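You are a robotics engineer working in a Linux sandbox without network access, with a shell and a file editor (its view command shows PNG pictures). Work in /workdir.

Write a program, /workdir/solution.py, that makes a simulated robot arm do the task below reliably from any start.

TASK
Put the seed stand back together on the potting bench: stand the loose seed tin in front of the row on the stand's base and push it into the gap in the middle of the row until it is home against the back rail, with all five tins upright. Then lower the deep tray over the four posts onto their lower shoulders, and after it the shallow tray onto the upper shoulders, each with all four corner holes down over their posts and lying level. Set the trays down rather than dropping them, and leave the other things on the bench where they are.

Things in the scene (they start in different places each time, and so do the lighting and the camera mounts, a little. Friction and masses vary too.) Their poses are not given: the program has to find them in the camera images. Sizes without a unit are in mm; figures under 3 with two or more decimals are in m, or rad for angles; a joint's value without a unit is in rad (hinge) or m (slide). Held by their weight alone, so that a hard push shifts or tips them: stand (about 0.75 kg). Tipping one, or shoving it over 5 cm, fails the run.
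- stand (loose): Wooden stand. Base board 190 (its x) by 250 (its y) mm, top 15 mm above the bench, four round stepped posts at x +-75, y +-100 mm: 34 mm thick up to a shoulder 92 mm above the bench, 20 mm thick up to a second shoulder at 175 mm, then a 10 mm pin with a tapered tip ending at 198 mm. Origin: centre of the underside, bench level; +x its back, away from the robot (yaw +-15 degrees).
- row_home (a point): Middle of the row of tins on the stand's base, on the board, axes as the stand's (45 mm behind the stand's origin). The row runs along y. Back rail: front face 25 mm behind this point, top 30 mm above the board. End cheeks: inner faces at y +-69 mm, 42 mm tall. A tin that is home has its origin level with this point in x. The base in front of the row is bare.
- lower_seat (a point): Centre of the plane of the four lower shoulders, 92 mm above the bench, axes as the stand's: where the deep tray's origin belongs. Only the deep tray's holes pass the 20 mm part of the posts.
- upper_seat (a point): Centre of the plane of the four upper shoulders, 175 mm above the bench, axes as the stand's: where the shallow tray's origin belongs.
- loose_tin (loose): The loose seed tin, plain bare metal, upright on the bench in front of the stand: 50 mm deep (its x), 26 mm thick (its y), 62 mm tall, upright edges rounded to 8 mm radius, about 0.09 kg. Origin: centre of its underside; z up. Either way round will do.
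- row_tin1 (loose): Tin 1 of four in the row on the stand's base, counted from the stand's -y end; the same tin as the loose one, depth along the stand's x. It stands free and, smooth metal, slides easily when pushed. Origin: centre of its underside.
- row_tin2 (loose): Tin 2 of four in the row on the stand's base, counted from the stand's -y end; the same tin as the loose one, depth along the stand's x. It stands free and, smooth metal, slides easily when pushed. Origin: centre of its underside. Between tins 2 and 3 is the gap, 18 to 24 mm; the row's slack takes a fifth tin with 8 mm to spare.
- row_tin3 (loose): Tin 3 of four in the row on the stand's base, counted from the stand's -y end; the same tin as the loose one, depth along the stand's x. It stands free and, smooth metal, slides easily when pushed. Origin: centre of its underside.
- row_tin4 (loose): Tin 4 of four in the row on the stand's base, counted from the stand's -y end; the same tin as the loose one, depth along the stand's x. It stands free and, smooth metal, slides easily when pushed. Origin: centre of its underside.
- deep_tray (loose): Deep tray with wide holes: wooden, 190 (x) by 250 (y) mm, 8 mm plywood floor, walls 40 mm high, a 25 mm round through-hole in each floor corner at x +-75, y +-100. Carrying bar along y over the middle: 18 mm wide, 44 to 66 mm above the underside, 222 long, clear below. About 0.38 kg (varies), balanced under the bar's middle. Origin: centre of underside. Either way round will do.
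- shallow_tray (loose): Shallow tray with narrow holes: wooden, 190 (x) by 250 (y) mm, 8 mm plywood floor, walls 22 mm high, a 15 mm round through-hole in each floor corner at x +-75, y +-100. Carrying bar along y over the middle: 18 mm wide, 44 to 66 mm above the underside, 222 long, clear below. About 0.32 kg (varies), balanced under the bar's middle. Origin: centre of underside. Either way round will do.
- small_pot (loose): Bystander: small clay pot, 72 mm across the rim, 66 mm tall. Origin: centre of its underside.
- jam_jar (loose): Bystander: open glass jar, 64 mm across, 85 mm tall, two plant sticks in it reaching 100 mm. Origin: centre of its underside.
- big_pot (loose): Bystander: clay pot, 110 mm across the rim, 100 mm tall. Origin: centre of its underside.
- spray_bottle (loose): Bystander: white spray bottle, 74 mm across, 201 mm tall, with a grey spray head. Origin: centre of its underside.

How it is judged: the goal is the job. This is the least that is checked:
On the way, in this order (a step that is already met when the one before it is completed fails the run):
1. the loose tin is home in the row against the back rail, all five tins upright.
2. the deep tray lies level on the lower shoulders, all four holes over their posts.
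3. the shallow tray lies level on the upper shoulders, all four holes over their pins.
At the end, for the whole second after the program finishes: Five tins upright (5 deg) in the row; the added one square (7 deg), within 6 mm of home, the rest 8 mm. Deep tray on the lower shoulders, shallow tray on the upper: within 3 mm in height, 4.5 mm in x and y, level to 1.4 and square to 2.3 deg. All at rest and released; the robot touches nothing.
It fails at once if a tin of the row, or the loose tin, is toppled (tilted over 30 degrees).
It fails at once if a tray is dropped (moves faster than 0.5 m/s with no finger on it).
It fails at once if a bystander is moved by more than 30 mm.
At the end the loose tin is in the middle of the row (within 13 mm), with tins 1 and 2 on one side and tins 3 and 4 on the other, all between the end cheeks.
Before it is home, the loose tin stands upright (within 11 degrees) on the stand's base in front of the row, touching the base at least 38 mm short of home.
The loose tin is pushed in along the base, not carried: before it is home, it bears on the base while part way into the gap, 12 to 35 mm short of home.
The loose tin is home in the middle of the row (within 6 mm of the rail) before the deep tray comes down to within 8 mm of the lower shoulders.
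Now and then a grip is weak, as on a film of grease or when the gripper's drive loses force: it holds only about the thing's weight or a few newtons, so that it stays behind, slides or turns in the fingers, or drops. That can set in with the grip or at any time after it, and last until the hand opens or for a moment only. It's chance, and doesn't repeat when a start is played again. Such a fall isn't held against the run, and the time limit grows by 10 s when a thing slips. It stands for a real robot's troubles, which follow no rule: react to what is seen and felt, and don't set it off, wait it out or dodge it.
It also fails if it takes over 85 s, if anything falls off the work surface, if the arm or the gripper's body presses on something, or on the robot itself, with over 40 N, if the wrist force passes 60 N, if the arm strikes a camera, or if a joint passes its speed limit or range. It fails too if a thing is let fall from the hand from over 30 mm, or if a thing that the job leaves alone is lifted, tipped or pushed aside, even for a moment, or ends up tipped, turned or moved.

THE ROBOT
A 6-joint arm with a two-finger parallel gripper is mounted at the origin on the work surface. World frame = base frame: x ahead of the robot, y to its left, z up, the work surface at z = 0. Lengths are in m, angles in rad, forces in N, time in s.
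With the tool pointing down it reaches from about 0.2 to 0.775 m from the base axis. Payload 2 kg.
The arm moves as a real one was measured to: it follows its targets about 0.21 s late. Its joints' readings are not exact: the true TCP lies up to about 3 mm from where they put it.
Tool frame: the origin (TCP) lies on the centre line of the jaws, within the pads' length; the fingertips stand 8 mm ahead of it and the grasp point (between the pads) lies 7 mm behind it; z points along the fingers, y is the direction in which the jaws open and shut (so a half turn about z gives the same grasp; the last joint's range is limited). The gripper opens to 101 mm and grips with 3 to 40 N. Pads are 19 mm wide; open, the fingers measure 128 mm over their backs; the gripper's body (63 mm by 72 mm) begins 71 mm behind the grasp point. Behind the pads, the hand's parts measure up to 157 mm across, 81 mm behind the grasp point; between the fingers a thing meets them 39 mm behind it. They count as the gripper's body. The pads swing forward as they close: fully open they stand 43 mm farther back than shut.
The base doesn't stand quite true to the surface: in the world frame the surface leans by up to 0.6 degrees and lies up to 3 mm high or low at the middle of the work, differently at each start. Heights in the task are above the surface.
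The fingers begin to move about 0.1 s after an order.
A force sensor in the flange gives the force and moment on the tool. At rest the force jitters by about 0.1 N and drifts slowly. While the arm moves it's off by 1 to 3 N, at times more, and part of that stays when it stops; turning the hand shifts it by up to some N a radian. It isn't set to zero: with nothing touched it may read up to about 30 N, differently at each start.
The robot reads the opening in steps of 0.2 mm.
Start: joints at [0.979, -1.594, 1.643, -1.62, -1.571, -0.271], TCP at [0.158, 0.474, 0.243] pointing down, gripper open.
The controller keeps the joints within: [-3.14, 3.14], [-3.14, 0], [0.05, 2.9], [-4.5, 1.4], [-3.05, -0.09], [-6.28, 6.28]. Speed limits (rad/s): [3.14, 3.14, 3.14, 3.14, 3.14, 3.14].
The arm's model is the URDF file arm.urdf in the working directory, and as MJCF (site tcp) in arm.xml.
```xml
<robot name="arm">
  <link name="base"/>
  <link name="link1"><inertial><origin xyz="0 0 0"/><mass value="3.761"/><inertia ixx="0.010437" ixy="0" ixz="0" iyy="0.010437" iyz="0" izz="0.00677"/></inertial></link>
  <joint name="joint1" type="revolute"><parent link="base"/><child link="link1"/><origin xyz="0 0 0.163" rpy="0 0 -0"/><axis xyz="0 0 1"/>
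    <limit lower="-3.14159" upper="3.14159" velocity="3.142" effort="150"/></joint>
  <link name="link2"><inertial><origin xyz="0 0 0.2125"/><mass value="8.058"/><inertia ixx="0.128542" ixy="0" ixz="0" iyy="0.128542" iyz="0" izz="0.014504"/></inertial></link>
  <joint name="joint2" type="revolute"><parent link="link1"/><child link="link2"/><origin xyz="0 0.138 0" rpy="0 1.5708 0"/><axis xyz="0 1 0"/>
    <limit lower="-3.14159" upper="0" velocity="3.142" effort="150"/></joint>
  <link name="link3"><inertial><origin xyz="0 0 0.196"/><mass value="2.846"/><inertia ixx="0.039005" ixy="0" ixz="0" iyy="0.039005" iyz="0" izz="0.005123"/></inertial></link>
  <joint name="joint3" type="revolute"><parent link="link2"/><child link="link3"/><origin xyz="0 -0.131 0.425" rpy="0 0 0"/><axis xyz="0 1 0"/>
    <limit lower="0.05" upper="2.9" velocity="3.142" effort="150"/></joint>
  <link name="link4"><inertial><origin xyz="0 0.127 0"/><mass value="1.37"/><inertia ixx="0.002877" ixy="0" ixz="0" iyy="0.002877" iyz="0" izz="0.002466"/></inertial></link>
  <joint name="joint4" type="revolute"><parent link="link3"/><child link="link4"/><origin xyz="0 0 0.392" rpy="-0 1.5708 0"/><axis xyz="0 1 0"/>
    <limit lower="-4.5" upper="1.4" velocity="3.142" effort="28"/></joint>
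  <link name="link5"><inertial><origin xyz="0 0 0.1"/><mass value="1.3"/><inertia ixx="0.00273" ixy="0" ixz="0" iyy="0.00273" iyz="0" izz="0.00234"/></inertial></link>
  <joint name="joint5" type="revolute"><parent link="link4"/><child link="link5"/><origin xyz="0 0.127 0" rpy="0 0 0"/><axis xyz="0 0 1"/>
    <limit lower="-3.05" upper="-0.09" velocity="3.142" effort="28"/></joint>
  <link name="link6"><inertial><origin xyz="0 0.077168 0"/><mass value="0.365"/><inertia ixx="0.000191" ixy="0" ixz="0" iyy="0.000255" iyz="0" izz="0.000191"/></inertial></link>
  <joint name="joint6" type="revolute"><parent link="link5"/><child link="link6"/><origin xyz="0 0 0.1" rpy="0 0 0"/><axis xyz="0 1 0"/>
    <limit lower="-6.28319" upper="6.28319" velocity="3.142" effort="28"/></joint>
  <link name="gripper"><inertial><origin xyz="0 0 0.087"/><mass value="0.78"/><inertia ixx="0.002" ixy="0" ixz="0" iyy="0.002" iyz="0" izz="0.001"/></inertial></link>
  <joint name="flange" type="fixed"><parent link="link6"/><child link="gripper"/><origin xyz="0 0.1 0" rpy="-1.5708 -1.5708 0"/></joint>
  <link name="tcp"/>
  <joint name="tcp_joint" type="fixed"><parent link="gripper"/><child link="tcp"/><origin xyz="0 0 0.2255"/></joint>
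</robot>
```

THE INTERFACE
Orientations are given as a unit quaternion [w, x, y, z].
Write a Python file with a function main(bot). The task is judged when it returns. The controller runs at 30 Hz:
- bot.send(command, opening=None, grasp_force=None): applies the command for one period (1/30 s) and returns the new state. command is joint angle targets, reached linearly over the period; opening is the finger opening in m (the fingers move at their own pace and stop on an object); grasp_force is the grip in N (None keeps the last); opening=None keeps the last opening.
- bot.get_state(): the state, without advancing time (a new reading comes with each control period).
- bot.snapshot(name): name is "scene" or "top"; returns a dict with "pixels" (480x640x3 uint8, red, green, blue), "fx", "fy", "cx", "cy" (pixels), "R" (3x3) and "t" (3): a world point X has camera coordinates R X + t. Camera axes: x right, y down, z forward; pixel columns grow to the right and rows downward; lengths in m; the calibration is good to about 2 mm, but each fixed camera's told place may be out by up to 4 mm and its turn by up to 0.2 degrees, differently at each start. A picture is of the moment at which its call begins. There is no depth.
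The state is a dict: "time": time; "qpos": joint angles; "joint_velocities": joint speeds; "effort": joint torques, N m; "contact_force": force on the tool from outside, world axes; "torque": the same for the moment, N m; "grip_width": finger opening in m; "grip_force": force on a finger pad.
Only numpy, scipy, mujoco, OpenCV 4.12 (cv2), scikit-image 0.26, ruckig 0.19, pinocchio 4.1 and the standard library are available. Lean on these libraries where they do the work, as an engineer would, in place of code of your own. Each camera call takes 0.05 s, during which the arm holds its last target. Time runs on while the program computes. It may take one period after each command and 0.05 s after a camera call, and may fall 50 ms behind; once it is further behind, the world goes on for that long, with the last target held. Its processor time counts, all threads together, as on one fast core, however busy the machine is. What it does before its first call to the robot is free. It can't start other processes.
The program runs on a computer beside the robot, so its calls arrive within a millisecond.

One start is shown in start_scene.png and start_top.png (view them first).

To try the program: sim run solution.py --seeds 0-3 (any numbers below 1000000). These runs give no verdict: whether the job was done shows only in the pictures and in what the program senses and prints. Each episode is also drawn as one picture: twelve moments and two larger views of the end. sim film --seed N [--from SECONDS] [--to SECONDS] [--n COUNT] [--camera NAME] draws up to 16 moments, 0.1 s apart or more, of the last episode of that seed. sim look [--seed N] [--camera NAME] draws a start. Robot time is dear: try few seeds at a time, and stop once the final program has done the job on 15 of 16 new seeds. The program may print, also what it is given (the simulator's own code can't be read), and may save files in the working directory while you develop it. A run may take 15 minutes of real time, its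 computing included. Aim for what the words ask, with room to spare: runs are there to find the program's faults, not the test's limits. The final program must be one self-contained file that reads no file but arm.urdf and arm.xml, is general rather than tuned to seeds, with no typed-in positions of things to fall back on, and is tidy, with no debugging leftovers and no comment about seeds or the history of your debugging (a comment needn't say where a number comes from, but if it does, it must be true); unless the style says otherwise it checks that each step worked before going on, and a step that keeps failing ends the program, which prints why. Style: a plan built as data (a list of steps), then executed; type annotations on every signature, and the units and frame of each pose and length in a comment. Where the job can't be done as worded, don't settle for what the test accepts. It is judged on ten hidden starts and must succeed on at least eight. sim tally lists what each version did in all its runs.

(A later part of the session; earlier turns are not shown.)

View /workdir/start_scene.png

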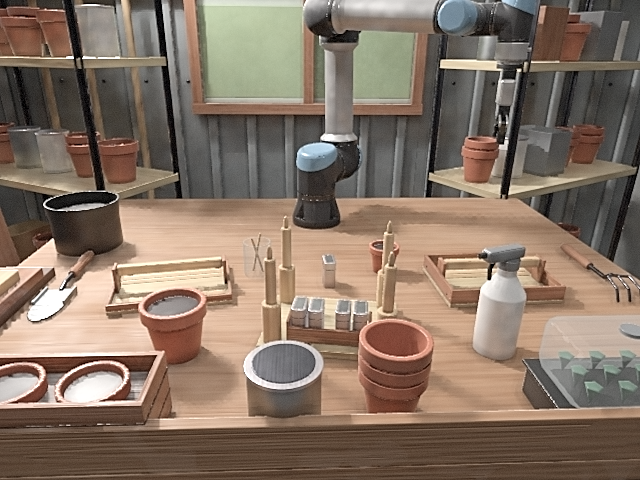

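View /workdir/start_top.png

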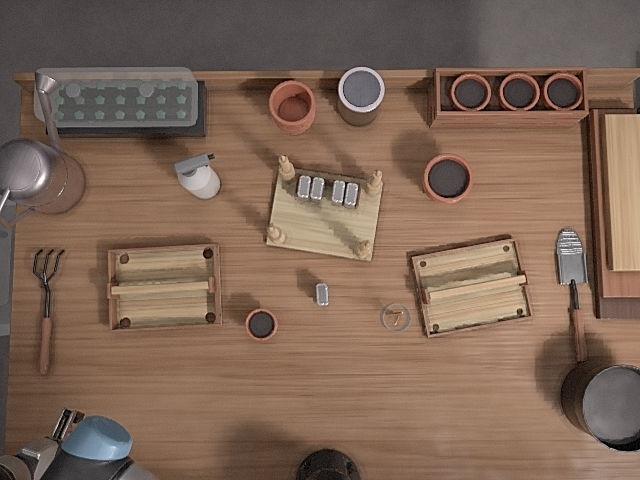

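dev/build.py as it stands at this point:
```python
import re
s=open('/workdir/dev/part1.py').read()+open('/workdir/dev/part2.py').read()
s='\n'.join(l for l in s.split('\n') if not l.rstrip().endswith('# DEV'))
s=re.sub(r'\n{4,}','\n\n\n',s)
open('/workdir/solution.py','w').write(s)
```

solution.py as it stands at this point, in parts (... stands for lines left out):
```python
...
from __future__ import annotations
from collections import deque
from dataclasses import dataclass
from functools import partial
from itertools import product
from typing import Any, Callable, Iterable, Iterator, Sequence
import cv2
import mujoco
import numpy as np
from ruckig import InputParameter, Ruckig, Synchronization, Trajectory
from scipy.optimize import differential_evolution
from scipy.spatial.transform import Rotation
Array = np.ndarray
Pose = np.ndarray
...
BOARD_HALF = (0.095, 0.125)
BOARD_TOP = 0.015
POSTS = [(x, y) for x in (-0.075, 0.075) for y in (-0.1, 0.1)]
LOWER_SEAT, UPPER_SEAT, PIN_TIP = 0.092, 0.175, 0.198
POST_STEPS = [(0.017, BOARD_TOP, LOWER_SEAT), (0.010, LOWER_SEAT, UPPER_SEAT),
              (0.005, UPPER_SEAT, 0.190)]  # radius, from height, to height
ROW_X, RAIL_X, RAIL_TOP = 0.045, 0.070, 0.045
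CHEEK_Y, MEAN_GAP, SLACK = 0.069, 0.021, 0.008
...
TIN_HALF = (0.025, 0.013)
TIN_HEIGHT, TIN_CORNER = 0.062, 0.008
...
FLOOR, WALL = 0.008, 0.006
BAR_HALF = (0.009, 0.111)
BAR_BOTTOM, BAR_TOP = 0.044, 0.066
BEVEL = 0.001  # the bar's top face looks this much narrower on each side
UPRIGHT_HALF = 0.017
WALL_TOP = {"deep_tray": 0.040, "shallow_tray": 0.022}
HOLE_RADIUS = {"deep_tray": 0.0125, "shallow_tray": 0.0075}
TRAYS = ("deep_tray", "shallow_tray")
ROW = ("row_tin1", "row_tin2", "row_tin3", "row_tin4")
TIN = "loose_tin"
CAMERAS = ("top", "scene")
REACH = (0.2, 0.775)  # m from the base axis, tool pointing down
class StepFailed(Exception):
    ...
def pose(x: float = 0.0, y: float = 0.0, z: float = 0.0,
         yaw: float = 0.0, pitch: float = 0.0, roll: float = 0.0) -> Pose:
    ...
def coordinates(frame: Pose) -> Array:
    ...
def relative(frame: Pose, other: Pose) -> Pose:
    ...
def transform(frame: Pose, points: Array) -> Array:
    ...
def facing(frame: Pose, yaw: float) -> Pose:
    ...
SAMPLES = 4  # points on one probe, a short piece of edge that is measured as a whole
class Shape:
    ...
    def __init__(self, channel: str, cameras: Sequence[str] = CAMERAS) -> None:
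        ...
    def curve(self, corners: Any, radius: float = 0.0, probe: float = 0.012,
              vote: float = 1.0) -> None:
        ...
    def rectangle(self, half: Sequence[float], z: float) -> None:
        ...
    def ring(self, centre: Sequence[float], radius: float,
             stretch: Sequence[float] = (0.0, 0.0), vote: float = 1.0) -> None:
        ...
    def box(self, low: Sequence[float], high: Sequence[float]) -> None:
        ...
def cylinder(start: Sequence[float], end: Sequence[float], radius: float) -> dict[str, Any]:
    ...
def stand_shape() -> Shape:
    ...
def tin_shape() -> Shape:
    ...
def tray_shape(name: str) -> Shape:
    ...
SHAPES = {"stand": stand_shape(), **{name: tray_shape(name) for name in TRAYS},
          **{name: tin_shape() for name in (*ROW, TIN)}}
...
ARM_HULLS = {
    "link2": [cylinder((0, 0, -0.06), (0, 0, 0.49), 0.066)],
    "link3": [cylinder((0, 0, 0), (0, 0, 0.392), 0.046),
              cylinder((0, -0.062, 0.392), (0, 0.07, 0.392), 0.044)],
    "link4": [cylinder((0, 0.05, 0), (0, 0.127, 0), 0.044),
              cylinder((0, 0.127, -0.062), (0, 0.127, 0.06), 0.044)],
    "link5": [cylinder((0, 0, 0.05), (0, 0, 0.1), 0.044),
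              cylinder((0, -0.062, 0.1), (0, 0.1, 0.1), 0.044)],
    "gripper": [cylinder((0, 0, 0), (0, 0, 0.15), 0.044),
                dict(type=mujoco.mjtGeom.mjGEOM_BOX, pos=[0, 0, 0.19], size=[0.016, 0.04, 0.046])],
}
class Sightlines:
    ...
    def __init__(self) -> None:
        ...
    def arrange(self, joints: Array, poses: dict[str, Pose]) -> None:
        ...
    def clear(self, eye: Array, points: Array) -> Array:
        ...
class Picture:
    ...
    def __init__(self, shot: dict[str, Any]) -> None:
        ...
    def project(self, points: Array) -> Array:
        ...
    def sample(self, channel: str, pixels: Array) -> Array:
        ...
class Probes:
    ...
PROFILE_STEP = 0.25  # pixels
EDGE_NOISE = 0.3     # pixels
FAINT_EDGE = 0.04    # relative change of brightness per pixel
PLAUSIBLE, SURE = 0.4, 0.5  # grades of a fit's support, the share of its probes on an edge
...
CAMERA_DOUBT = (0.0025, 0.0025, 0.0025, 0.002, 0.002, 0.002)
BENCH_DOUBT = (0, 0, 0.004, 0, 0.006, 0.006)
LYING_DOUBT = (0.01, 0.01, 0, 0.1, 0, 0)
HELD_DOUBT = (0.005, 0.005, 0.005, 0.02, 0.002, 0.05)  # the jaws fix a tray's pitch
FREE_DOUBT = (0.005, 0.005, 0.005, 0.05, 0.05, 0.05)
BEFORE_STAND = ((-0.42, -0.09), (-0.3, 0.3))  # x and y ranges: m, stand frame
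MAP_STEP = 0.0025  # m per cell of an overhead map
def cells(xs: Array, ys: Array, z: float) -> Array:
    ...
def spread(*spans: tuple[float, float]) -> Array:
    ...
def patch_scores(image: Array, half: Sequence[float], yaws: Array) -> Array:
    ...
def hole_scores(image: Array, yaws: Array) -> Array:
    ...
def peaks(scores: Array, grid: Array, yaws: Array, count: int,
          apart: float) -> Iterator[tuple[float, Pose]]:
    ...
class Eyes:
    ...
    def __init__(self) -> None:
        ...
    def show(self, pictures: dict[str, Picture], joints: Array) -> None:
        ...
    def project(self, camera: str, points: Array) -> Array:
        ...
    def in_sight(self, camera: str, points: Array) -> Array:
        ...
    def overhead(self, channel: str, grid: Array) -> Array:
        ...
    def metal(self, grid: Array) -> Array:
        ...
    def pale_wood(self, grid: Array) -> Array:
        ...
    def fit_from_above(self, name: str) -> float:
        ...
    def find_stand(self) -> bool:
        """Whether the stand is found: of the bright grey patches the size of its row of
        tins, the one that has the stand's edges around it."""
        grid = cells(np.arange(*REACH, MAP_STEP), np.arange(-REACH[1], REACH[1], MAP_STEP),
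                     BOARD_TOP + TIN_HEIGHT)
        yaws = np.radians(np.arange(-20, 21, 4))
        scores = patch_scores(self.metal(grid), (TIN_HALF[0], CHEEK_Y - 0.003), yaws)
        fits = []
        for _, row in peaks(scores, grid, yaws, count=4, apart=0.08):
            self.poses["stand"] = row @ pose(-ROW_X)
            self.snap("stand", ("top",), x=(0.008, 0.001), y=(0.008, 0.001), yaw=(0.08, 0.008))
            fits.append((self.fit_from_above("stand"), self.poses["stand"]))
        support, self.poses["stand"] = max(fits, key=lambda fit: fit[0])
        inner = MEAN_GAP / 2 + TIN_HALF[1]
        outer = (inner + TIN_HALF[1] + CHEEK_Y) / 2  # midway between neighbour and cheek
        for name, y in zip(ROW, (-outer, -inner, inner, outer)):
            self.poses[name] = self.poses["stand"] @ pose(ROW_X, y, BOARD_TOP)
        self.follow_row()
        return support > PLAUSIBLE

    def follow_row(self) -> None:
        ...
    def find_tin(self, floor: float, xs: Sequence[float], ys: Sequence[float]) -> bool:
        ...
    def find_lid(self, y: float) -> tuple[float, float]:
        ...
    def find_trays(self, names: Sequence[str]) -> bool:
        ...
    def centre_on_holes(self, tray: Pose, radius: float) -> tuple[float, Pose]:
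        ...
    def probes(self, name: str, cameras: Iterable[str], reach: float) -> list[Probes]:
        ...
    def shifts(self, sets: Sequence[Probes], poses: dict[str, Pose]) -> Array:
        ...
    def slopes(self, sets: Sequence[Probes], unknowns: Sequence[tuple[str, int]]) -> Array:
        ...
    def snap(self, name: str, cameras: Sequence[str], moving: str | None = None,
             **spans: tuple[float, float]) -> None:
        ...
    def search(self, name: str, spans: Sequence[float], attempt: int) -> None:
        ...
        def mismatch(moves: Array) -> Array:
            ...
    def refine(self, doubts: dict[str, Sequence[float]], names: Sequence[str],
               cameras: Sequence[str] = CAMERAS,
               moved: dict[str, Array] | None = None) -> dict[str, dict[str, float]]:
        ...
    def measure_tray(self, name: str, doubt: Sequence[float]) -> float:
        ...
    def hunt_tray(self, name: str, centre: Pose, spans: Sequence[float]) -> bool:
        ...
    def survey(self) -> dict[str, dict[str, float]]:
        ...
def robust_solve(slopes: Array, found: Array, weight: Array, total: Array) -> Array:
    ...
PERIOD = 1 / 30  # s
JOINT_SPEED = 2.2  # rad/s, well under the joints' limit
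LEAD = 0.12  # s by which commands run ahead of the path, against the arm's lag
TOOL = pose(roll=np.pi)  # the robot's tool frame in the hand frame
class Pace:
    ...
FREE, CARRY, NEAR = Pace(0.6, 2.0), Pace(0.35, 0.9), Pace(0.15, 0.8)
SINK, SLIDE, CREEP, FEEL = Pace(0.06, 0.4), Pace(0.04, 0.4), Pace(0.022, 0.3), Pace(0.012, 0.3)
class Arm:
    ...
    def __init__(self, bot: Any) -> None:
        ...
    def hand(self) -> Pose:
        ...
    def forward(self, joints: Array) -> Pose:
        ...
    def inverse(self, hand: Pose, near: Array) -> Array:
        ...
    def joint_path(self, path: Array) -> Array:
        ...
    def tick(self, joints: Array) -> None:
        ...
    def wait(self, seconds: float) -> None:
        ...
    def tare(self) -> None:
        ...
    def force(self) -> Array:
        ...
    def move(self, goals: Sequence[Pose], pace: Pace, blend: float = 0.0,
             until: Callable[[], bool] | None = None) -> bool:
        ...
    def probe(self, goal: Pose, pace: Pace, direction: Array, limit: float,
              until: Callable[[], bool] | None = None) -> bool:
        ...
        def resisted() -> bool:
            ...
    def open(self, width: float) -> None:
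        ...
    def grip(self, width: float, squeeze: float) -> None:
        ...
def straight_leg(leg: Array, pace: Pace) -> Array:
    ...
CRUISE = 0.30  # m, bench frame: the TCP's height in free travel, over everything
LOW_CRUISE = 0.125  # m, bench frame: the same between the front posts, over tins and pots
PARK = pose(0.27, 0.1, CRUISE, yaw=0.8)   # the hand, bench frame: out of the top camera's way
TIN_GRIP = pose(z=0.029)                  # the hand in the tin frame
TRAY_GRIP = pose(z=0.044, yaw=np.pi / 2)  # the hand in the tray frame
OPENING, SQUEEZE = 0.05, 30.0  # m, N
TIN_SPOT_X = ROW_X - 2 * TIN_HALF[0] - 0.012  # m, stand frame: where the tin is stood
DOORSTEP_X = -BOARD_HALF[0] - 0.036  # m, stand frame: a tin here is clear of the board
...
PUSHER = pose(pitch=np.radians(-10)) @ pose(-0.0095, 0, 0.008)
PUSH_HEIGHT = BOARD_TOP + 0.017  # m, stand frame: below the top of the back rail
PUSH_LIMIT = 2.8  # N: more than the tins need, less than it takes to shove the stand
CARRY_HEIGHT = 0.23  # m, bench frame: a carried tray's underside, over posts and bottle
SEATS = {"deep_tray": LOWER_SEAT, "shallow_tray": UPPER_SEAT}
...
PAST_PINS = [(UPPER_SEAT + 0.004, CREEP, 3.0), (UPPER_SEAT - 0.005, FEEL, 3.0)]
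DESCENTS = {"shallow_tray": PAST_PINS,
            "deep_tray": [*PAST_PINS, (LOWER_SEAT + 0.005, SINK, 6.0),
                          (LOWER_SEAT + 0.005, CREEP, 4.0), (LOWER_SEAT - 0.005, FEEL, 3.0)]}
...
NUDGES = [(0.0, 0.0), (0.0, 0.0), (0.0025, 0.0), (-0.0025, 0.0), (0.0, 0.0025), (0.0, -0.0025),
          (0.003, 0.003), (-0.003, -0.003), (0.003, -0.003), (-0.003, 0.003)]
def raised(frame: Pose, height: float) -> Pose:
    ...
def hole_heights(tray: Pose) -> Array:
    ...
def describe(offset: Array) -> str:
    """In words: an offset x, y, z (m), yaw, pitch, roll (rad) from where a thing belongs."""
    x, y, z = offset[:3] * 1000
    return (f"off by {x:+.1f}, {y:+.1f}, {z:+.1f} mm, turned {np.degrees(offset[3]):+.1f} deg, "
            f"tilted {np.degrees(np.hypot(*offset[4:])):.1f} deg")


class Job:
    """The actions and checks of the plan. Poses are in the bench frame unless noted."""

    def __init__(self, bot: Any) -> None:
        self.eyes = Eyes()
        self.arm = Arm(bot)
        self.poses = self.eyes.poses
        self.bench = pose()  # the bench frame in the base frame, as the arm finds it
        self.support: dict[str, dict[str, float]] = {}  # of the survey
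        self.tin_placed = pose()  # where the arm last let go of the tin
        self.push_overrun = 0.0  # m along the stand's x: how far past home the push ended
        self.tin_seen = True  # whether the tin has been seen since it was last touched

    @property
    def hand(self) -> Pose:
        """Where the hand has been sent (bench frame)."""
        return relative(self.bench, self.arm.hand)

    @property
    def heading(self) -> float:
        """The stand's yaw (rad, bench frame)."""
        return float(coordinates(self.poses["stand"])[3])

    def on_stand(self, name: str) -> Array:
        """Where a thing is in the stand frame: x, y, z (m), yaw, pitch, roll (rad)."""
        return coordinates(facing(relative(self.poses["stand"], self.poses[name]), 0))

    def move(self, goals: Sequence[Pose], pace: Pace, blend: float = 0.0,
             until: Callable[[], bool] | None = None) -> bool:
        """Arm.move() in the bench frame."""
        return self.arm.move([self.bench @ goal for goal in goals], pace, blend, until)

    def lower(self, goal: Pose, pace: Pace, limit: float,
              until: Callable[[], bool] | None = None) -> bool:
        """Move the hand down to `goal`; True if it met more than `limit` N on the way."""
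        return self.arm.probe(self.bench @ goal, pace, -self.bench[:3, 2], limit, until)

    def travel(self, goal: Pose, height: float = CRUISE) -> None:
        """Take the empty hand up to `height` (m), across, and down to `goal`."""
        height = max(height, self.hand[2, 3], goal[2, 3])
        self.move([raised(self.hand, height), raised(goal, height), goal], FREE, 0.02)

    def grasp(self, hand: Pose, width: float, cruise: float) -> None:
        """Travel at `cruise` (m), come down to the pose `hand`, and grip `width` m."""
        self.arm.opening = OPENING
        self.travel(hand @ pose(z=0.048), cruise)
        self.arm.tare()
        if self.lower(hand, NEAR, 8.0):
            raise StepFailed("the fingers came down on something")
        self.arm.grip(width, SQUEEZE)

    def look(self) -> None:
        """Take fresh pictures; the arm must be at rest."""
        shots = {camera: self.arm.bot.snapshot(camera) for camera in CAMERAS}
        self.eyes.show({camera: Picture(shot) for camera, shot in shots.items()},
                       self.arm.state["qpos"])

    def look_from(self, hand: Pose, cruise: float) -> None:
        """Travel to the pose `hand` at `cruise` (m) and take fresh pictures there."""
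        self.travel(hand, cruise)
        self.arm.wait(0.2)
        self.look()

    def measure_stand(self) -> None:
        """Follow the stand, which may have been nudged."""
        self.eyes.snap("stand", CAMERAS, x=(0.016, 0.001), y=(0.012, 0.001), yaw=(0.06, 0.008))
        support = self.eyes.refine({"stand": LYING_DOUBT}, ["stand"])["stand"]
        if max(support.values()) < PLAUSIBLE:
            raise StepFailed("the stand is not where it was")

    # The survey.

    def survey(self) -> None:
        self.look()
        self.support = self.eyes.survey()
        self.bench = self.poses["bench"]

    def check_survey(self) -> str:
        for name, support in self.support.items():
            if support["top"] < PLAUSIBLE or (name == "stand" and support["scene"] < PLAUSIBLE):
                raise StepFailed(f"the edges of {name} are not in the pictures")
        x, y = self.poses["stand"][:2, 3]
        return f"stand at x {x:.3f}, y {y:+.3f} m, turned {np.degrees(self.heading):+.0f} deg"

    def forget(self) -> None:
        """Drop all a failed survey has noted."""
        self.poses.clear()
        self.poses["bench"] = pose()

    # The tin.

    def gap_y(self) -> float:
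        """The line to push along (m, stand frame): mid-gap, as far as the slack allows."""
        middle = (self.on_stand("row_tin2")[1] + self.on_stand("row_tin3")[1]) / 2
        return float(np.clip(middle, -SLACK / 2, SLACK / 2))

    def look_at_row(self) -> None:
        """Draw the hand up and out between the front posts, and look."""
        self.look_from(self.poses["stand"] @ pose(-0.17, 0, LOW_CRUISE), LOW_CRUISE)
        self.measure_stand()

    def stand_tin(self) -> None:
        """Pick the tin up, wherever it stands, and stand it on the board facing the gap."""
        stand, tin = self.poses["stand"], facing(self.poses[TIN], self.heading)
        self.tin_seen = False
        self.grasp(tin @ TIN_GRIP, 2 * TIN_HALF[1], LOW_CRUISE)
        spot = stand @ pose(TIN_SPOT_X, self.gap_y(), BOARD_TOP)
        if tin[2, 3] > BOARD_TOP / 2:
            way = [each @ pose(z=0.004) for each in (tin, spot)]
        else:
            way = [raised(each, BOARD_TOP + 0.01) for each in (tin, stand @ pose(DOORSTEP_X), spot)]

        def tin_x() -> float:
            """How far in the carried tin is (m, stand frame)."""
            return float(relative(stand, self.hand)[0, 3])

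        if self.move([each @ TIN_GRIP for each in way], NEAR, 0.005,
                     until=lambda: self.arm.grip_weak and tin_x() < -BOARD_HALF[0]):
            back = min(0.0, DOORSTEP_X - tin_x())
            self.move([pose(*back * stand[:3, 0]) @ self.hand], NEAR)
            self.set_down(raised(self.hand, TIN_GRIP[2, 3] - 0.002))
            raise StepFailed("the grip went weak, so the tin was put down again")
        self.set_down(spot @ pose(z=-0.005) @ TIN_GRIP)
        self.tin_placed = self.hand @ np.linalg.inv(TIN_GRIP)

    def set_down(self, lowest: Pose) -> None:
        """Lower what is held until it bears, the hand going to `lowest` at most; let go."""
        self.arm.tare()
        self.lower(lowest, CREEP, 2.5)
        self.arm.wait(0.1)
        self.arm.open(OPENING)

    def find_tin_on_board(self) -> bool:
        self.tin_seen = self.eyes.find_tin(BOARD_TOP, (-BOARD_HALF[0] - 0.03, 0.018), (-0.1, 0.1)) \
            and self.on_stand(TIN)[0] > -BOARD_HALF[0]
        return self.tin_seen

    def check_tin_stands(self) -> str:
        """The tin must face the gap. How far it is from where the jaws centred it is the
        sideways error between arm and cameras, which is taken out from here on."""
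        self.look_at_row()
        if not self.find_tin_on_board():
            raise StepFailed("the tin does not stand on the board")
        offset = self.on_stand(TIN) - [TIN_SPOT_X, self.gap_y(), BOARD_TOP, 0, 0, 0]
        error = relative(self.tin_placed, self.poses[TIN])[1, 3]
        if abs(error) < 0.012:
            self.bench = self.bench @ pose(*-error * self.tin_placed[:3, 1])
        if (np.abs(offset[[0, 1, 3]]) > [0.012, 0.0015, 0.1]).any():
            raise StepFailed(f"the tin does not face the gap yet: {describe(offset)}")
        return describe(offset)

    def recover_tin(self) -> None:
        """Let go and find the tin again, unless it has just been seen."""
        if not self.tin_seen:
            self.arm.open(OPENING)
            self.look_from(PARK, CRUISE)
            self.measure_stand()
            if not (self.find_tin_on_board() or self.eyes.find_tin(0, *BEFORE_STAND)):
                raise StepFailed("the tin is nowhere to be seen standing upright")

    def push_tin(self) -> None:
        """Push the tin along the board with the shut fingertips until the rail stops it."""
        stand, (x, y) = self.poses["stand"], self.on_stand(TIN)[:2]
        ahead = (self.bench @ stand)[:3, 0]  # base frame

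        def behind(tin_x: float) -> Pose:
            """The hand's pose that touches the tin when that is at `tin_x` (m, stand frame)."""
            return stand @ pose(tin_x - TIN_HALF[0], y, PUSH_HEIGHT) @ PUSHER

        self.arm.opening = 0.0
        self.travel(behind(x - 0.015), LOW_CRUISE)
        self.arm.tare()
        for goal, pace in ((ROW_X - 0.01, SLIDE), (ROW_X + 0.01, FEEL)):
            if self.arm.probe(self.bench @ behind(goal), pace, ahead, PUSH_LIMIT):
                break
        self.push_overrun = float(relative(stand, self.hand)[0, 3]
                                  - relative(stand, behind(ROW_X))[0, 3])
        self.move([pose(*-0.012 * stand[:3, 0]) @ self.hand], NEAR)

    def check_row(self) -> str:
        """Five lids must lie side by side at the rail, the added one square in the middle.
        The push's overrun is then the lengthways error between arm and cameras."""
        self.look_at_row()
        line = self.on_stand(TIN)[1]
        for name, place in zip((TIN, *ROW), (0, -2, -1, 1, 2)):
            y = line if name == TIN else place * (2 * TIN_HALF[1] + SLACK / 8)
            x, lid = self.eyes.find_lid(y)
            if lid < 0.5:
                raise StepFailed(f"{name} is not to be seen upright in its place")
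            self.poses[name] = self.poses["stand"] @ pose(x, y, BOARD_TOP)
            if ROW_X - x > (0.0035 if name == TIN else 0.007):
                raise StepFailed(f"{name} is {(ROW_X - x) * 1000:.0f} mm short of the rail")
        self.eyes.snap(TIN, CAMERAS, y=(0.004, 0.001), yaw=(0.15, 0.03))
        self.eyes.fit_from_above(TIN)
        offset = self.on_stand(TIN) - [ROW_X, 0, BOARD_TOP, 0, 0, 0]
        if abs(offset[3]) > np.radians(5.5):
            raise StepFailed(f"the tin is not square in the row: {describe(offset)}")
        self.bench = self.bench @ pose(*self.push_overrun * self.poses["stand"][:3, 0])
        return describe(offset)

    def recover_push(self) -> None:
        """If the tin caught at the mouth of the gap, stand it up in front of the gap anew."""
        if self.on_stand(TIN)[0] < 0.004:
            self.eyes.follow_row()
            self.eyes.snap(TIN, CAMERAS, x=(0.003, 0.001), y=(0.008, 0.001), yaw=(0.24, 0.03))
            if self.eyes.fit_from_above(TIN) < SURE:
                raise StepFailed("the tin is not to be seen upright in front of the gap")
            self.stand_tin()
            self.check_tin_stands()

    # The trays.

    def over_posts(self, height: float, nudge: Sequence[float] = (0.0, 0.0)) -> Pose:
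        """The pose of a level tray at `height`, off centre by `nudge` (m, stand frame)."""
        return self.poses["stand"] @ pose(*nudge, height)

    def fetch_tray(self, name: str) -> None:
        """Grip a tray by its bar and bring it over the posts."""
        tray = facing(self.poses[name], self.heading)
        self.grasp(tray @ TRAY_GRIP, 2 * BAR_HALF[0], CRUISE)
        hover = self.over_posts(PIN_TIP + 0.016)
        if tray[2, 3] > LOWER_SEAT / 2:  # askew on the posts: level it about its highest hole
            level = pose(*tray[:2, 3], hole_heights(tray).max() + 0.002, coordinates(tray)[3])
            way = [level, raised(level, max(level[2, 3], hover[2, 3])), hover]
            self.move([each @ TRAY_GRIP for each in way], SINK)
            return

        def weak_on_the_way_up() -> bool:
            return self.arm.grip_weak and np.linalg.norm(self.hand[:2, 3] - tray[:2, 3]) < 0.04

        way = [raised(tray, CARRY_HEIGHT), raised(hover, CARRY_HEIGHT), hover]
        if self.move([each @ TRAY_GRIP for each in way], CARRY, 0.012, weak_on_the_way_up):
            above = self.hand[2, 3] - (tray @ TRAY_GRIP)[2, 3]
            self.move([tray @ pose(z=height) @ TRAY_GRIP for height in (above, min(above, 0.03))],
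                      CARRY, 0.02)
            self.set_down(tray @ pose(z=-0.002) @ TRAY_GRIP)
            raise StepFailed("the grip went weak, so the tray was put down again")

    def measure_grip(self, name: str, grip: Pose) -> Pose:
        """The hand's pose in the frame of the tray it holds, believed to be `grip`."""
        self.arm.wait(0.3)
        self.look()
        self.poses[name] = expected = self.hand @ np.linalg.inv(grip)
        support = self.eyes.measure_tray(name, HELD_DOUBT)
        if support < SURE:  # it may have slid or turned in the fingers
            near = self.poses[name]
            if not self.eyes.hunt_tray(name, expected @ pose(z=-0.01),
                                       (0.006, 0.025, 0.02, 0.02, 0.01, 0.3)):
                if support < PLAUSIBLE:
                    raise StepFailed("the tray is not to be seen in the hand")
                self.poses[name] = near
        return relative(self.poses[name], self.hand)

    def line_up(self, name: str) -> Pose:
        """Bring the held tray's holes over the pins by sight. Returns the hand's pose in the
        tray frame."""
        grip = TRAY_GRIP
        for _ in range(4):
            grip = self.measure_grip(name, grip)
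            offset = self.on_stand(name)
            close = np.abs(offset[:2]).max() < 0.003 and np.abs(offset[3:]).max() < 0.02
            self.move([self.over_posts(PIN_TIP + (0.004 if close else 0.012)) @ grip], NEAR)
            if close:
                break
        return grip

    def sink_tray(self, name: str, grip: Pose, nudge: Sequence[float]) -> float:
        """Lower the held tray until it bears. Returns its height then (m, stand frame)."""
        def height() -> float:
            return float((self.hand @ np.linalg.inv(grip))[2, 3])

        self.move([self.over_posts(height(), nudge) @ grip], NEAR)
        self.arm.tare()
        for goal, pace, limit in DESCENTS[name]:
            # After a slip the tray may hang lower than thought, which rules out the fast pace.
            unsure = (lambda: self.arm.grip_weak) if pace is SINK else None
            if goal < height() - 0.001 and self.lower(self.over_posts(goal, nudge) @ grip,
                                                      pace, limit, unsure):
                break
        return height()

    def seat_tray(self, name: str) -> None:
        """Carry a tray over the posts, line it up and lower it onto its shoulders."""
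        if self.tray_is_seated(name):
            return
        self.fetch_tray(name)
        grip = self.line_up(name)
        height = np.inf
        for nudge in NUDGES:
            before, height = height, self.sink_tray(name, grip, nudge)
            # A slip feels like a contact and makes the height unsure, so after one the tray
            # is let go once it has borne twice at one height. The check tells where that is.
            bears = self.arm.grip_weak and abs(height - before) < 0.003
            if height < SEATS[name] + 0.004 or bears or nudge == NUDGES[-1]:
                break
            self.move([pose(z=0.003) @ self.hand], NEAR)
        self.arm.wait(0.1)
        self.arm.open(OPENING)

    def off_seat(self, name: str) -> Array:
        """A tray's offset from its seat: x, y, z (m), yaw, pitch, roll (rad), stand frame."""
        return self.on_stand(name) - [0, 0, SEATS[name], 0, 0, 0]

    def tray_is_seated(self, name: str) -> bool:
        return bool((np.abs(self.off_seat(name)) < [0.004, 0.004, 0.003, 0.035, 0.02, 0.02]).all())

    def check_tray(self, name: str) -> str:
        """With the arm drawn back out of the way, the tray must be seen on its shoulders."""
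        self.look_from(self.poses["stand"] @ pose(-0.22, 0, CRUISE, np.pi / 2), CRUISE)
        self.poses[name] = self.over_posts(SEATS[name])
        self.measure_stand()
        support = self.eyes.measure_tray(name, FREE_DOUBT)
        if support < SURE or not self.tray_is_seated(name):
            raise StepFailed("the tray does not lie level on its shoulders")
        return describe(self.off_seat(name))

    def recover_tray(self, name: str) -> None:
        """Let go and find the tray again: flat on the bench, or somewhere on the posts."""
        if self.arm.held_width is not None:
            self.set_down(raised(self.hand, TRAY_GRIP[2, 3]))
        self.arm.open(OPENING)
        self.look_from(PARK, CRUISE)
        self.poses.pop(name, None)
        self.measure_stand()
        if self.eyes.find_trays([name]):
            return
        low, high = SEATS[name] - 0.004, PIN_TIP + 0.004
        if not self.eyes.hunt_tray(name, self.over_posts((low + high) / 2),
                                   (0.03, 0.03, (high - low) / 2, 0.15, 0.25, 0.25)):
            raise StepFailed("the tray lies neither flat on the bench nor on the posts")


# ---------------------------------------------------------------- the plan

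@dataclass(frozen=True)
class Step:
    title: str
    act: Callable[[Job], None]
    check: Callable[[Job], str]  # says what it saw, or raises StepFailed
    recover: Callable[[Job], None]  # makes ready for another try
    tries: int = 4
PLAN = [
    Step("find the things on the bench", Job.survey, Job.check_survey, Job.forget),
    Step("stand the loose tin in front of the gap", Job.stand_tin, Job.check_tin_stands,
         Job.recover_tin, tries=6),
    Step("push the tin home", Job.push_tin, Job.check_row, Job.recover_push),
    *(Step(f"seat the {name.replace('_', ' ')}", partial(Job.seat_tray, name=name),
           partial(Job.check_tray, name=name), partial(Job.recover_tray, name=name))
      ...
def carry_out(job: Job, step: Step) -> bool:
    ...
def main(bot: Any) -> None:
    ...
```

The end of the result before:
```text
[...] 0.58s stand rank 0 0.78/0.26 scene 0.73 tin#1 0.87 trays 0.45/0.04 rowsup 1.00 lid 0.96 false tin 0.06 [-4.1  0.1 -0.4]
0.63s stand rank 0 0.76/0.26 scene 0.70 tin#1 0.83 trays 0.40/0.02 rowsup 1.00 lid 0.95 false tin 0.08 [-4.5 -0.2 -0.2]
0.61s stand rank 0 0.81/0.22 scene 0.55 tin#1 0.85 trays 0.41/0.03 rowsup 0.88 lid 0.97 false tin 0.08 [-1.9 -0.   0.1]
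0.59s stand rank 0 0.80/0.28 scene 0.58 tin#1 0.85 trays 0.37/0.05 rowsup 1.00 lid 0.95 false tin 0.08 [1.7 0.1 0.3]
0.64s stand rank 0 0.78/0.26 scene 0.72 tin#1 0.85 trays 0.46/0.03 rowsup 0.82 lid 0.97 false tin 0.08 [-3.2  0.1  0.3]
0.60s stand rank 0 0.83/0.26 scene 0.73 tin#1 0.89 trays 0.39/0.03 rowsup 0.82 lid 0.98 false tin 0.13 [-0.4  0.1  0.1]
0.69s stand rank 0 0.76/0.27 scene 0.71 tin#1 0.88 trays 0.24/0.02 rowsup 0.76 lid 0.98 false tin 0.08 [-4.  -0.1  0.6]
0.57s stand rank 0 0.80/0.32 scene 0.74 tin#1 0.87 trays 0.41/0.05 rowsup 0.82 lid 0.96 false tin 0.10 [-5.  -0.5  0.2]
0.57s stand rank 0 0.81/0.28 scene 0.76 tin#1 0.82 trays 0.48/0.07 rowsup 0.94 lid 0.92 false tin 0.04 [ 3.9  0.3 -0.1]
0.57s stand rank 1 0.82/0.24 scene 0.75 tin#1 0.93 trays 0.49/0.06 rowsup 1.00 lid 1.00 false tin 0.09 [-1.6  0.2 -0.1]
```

```bash
cd /workdir; python - <<'E'
s=open('dev/part2.py').read()
def rep(a,b):
    global s
    assert s.count(a)>=1,a
    s=s.replace(a,b)
rep("y=(0.004, 0.001), yaw=(0.15, 0.03))","y=(0.004, 0.001), yaw=(0.06, 0.03))")
rep("np.radians(5.5)","np.radians(6)")
rep("    tries: int = 4","    tries: int = 5")
open('dev/part2.py','w').write(s)
s=open('dev/part1.py').read()
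rep("of the bright grey patches","of the grey patches")
open('dev/part1.py','w').write(s)
E
python dev/build.py; awk 'length>100{print "long", FNR}' solution.py; sim run solution.py --seeds 1005 | cut -c1-170; sim run solution.py --seeds 2000-2007 | tee data/final2.txt | grep -v -E "printed|find the|drawn" | cut -c1-150
```

```text
seed 1005: ran (48.7 s, 1.07 s of it while the program computed)
  peaks (forces smoothed over 0.04 s; joint_speed as a share of its limit): {'wrist_N': 25.13, 'joint_speed': 0.64}
  printed:
      0.0 s  find the things on the bench: done; stand at x 0.621, y +0.035 m, turned +4 deg
      9.1 s  stand the loose tin in front of the gap, try 1: the tin does not face the gap yet: off by +0.2, -2.2, +0.0 mm, turned +2.3 deg, tilted 0.0 deg
     15.0 s  stand the loose tin in front of the gap: done; off by +0.5, +0.3, +0.0 mm, turned +1.2 deg, tilted 0.0 deg
     21.4 s  push the tin home: done; off by -0.7, +0.6, +0.0 mm, turned -0.7 deg, tilted 0.0 deg
     36.1 s  seat the deep tray: done; off by -0.5, +0.1, -0.0 mm, turned -0.0 deg, tilted 0.2 deg
     47.2 s  seat the shallow tray: done; off by +0.1, -1.0, +0.7 mm, turned -0.0 deg, tilted 0.2 deg
    The seed stand is back together.
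seed 1005 drawn, picture: /workdir/pics/film_61_1005.png
1 run
seed 2000: ran (47.82 s, 0.95 s of it while the program computed)
  peaks (forces smoothed over 0.04 s; joint_speed as a share of its limit): {'wrist_N': 21.21, 'joint_speed': 0.61}
      9.0 s  stand the loose tin in front of the gap, try 1: the tin does not face the gap yet: off by -1.2, +2.5, +0.0 mm, turned +2.0 deg, tilted 0.
     14.4 s  stand the loose tin in front of the gap: done; off by +0.1, -0.0, +0.0 mm, turned +2.1 deg, tilted 0.0 deg
     20.6 s  push the tin home: done; off by -0.2, +2.0, +0.0 mm, turned +1.5 deg, tilted 0.0 deg
     35.3 s  seat the deep tray: done; off by +1.5, -0.2, +0.1 mm, turned +0.4 deg, tilted 0.5 deg
     46.4 s  seat the shallow tray: done; off by +0.0, -0.5, +0.2 mm, turned +0.3 deg, tilted 0.1 deg
    The seed stand is back together.
seed 2001: ran (60.53 s, 1.46 s of it while the program computed)
  peaks (forces smoothed over 0.04 s; joint_speed as a share of its limit): {'wrist_N': 22.97, 'joint_speed': 0.48}
      9.3 s  stand the loose tin in front of the gap, try 1: the tin does not face the gap yet: off by +1.3, +4.0, +0.0 mm, turned +0.1 deg, tilted 0.
     14.7 s  stand the loose tin in front of the gap: done; off by -0.1, -0.0, +0.0 mm, turned -1.7 deg, tilted 0.0 deg
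     20.8 s  push the tin home: done; off by -0.5, +0.9, +0.0 mm, turned -1.7 deg, tilted 0.0 deg
     26.6 s  seat the deep tray, try 1: the grip went weak, so the tray was put down again
     32.4 s  seat the deep tray, try 2: it slipped out of the fingers
     48.4 s  seat the deep tray: done; off by +0.8, +0.7, +0.2 mm, turned -0.0 deg, tilted 0.6 deg
     59.1 s  seat the shallow tray: done; off by -0.4, +0.1, +0.6 mm, turned +0.0 deg, tilted 0.0 deg
    The seed stand is back together.
seed 2002: ran (55.3 s, 0.87 s of it while the program computed)
  peaks (forces smoothed over 0.04 s; joint_speed as a share of its limit): {'wrist_N': 20.15, 'joint_speed': 0.53}
      5.7 s  stand the loose tin in front of the gap, try 1: the grip went weak, so the tin was put down again
     16.3 s  stand the loose tin in front of the gap, try 2: the tin does not face the gap yet: off by +0.5, +3.9, +0.0 mm, turned +0.0 deg, tilted 0.
     21.7 s  stand the loose tin in front of the gap: done; off by +0.2, -0.1, +0.0 mm, turned +0.7 deg, tilted 0.0 deg
     27.9 s  push the tin home: done; off by -0.5, +1.3, +0.0 mm, turned +0.3 deg, tilted 0.0 deg
     42.6 s  seat the deep tray: done; off by +0.6, +0.2, +0.2 mm, turned -0.1 deg, tilted 0.4 deg
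     53.9 s  seat the shallow tray: done; off by -0.2, -0.2, +0.2 mm, turned -0.1 deg, tilted 0.0 deg
    The seed stand is back together.
seed 2003: ran (47.66 s, 0.99 s of it while the program computed)
  peaks (forces smoothed over 0.04 s; joint_speed as a share of its limit): {'wrist_N': 25.14, 'joint_speed': 0.71}
      8.7 s  stand the loose tin in front of the gap, try 1: the tin does not face the gap yet: off by +0.2, +3.6, +0.0 mm, turned -0.7 deg, tilted 0.
     14.1 s  stand the loose tin in front of the gap: done; off by -0.0, +0.0, +0.0 mm, turned +0.1 deg, tilted 0.0 deg
     20.4 s  push the tin home: done; off by -0.3, +0.9, +0.0 mm, turned -0.2 deg, tilted 0.0 deg
     35.2 s  seat the deep tray: done; off by -0.3, +0.7, +0.3 mm, turned -0.2 deg, tilted 0.2 deg
     46.3 s  seat the shallow tray: done; off by +0.1, +0.4, +0.5 mm, turned -0.0 deg, tilted 0.3 deg
    The seed stand is back together.
seed 2004: ran (42.07 s, 0.7 s of it while the program computed)
  peaks (forces smoothed over 0.04 s; joint_speed as a share of its limit): {'wrist_N': 23.76, 'joint_speed': 0.65}
      8.9 s  stand the loose tin in front of the gap: done; off by -0.5, +1.4, +0.0 mm, turned +0.4 deg, tilted 0.0 deg
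     15.1 s  push the tin home: done; off by -0.5, +1.9, +0.0 mm, turned +0.8 deg, tilted 0.0 deg
     29.6 s  seat the deep tray: done; off by +0.1, +0.3, +0.1 mm, turned -0.1 deg, tilted 0.2 deg
     40.7 s  seat the shallow tray: done; off by -0.2, +0.0, +0.5 mm, turned +0.0 deg, tilted 0.4 deg
    The seed stand is back together.
seed 2005: ran (52.55 s, 0.95 s of it while the program computed)
  peaks (forces smoothed over 0.04 s; joint_speed as a share of its limit): {'wrist_N': 23.5, 'joint_speed': 0.62}
      9.0 s  stand the loose tin in front of the gap, try 1: the tin does not face the gap yet: off by +0.0, +4.1, -0.0 mm, turned -1.3 deg, tilted 0.
     14.4 s  stand the loose tin in front of the gap: done; off by +0.5, -0.2, +0.0 mm, turned -0.5 deg, tilted 0.0 deg
     20.6 s  push the tin home, try 1: the tin is not square in the row: off by -0.5, +3.5, +0.0 mm, turned +9.2 deg, tilted 0.0 deg
     25.4 s  push the tin home: done; off by -0.0, +1.7, +0.0 mm, turned +0.2 deg, tilted 0.0 deg
     40.2 s  seat the deep tray: done; off by -0.0, -0.1, +0.3 mm, turned +0.1 deg, tilted 0.3 deg
     51.1 s  seat the shallow tray: done; off by -0.2, +0.1, +0.1 mm, turned +0.2 deg, tilted 0.3 deg
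    The seed stand is back together.
seed 2006: ran (52.07 s, 0.8 s of it while the program computed)
  peaks (forces smoothed over 0.04 s; joint_speed as a share of its limit): {'wrist_N': 22.15, 'joint_speed': 0.57}
      8.9 s  stand the loose tin in front of the gap, try 1: the tin does not face the gap yet: off by -0.6, +1.5, -0.0 mm, turned -0.9 deg, tilted 0.
     14.3 s  stand the loose tin in front of the gap: done; off by +0.2, -0.1, +0.0 mm, turned -0.4 deg, tilted 0.0 deg
     20.3 s  push the tin home, try 1: the tin is not square in the row: off by -1.2, +3.8, +0.0 mm, turned +11.0 deg, tilted 0.0 deg
     24.9 s  push the tin home: done; off by -0.5, +1.9, +0.0 mm, turned -0.1 deg, tilted 0.0 deg
     39.8 s  seat the deep tray: done; off by -0.1, -0.5, +0.1 mm, turned +0.2 deg, tilted 0.4 deg
     50.6 s  seat the shallow tray: done; off by -0.2, -0.8, +0.6 mm, turned +0.0 deg, tilted 0.2 deg
    The seed stand is back together.
seed 2007: ran (47.0 s, 0.93 s of it while the program computed)
  peaks (forces smoothed over 0.04 s; joint_speed as a share of its limit): {'wrist_N': 21.93, 'joint_speed': 0.53}
      8.6 s  stand the loose tin in front of the gap, try 1: the tin does not face the gap yet: off by -0.3, +2.5, +0.0 mm, turned -0.4 deg, tilted 0.
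     14.0 s  stand the loose tin in front of the gap: done; off by +0.1, -0.3, +0.0 mm, turned -0.4 deg, tilted 0.0 deg
     20.2 s  push the tin home: done; off by -0.7, +1.6, +0.0 mm, turned +0.9 deg, tilted 0.0 deg
     34.7 s  seat the deep tray: done; off by -0.2, +0.3, +0.7 mm, turned -0.1 deg, tilted 0.2 deg
     45.5 s  seat the shallow tray: done; off by -0.1, -0.1, +0.7 mm, turned +0.1 deg, tilted 0.1 deg
    The seed stand is back together.
8 run
```

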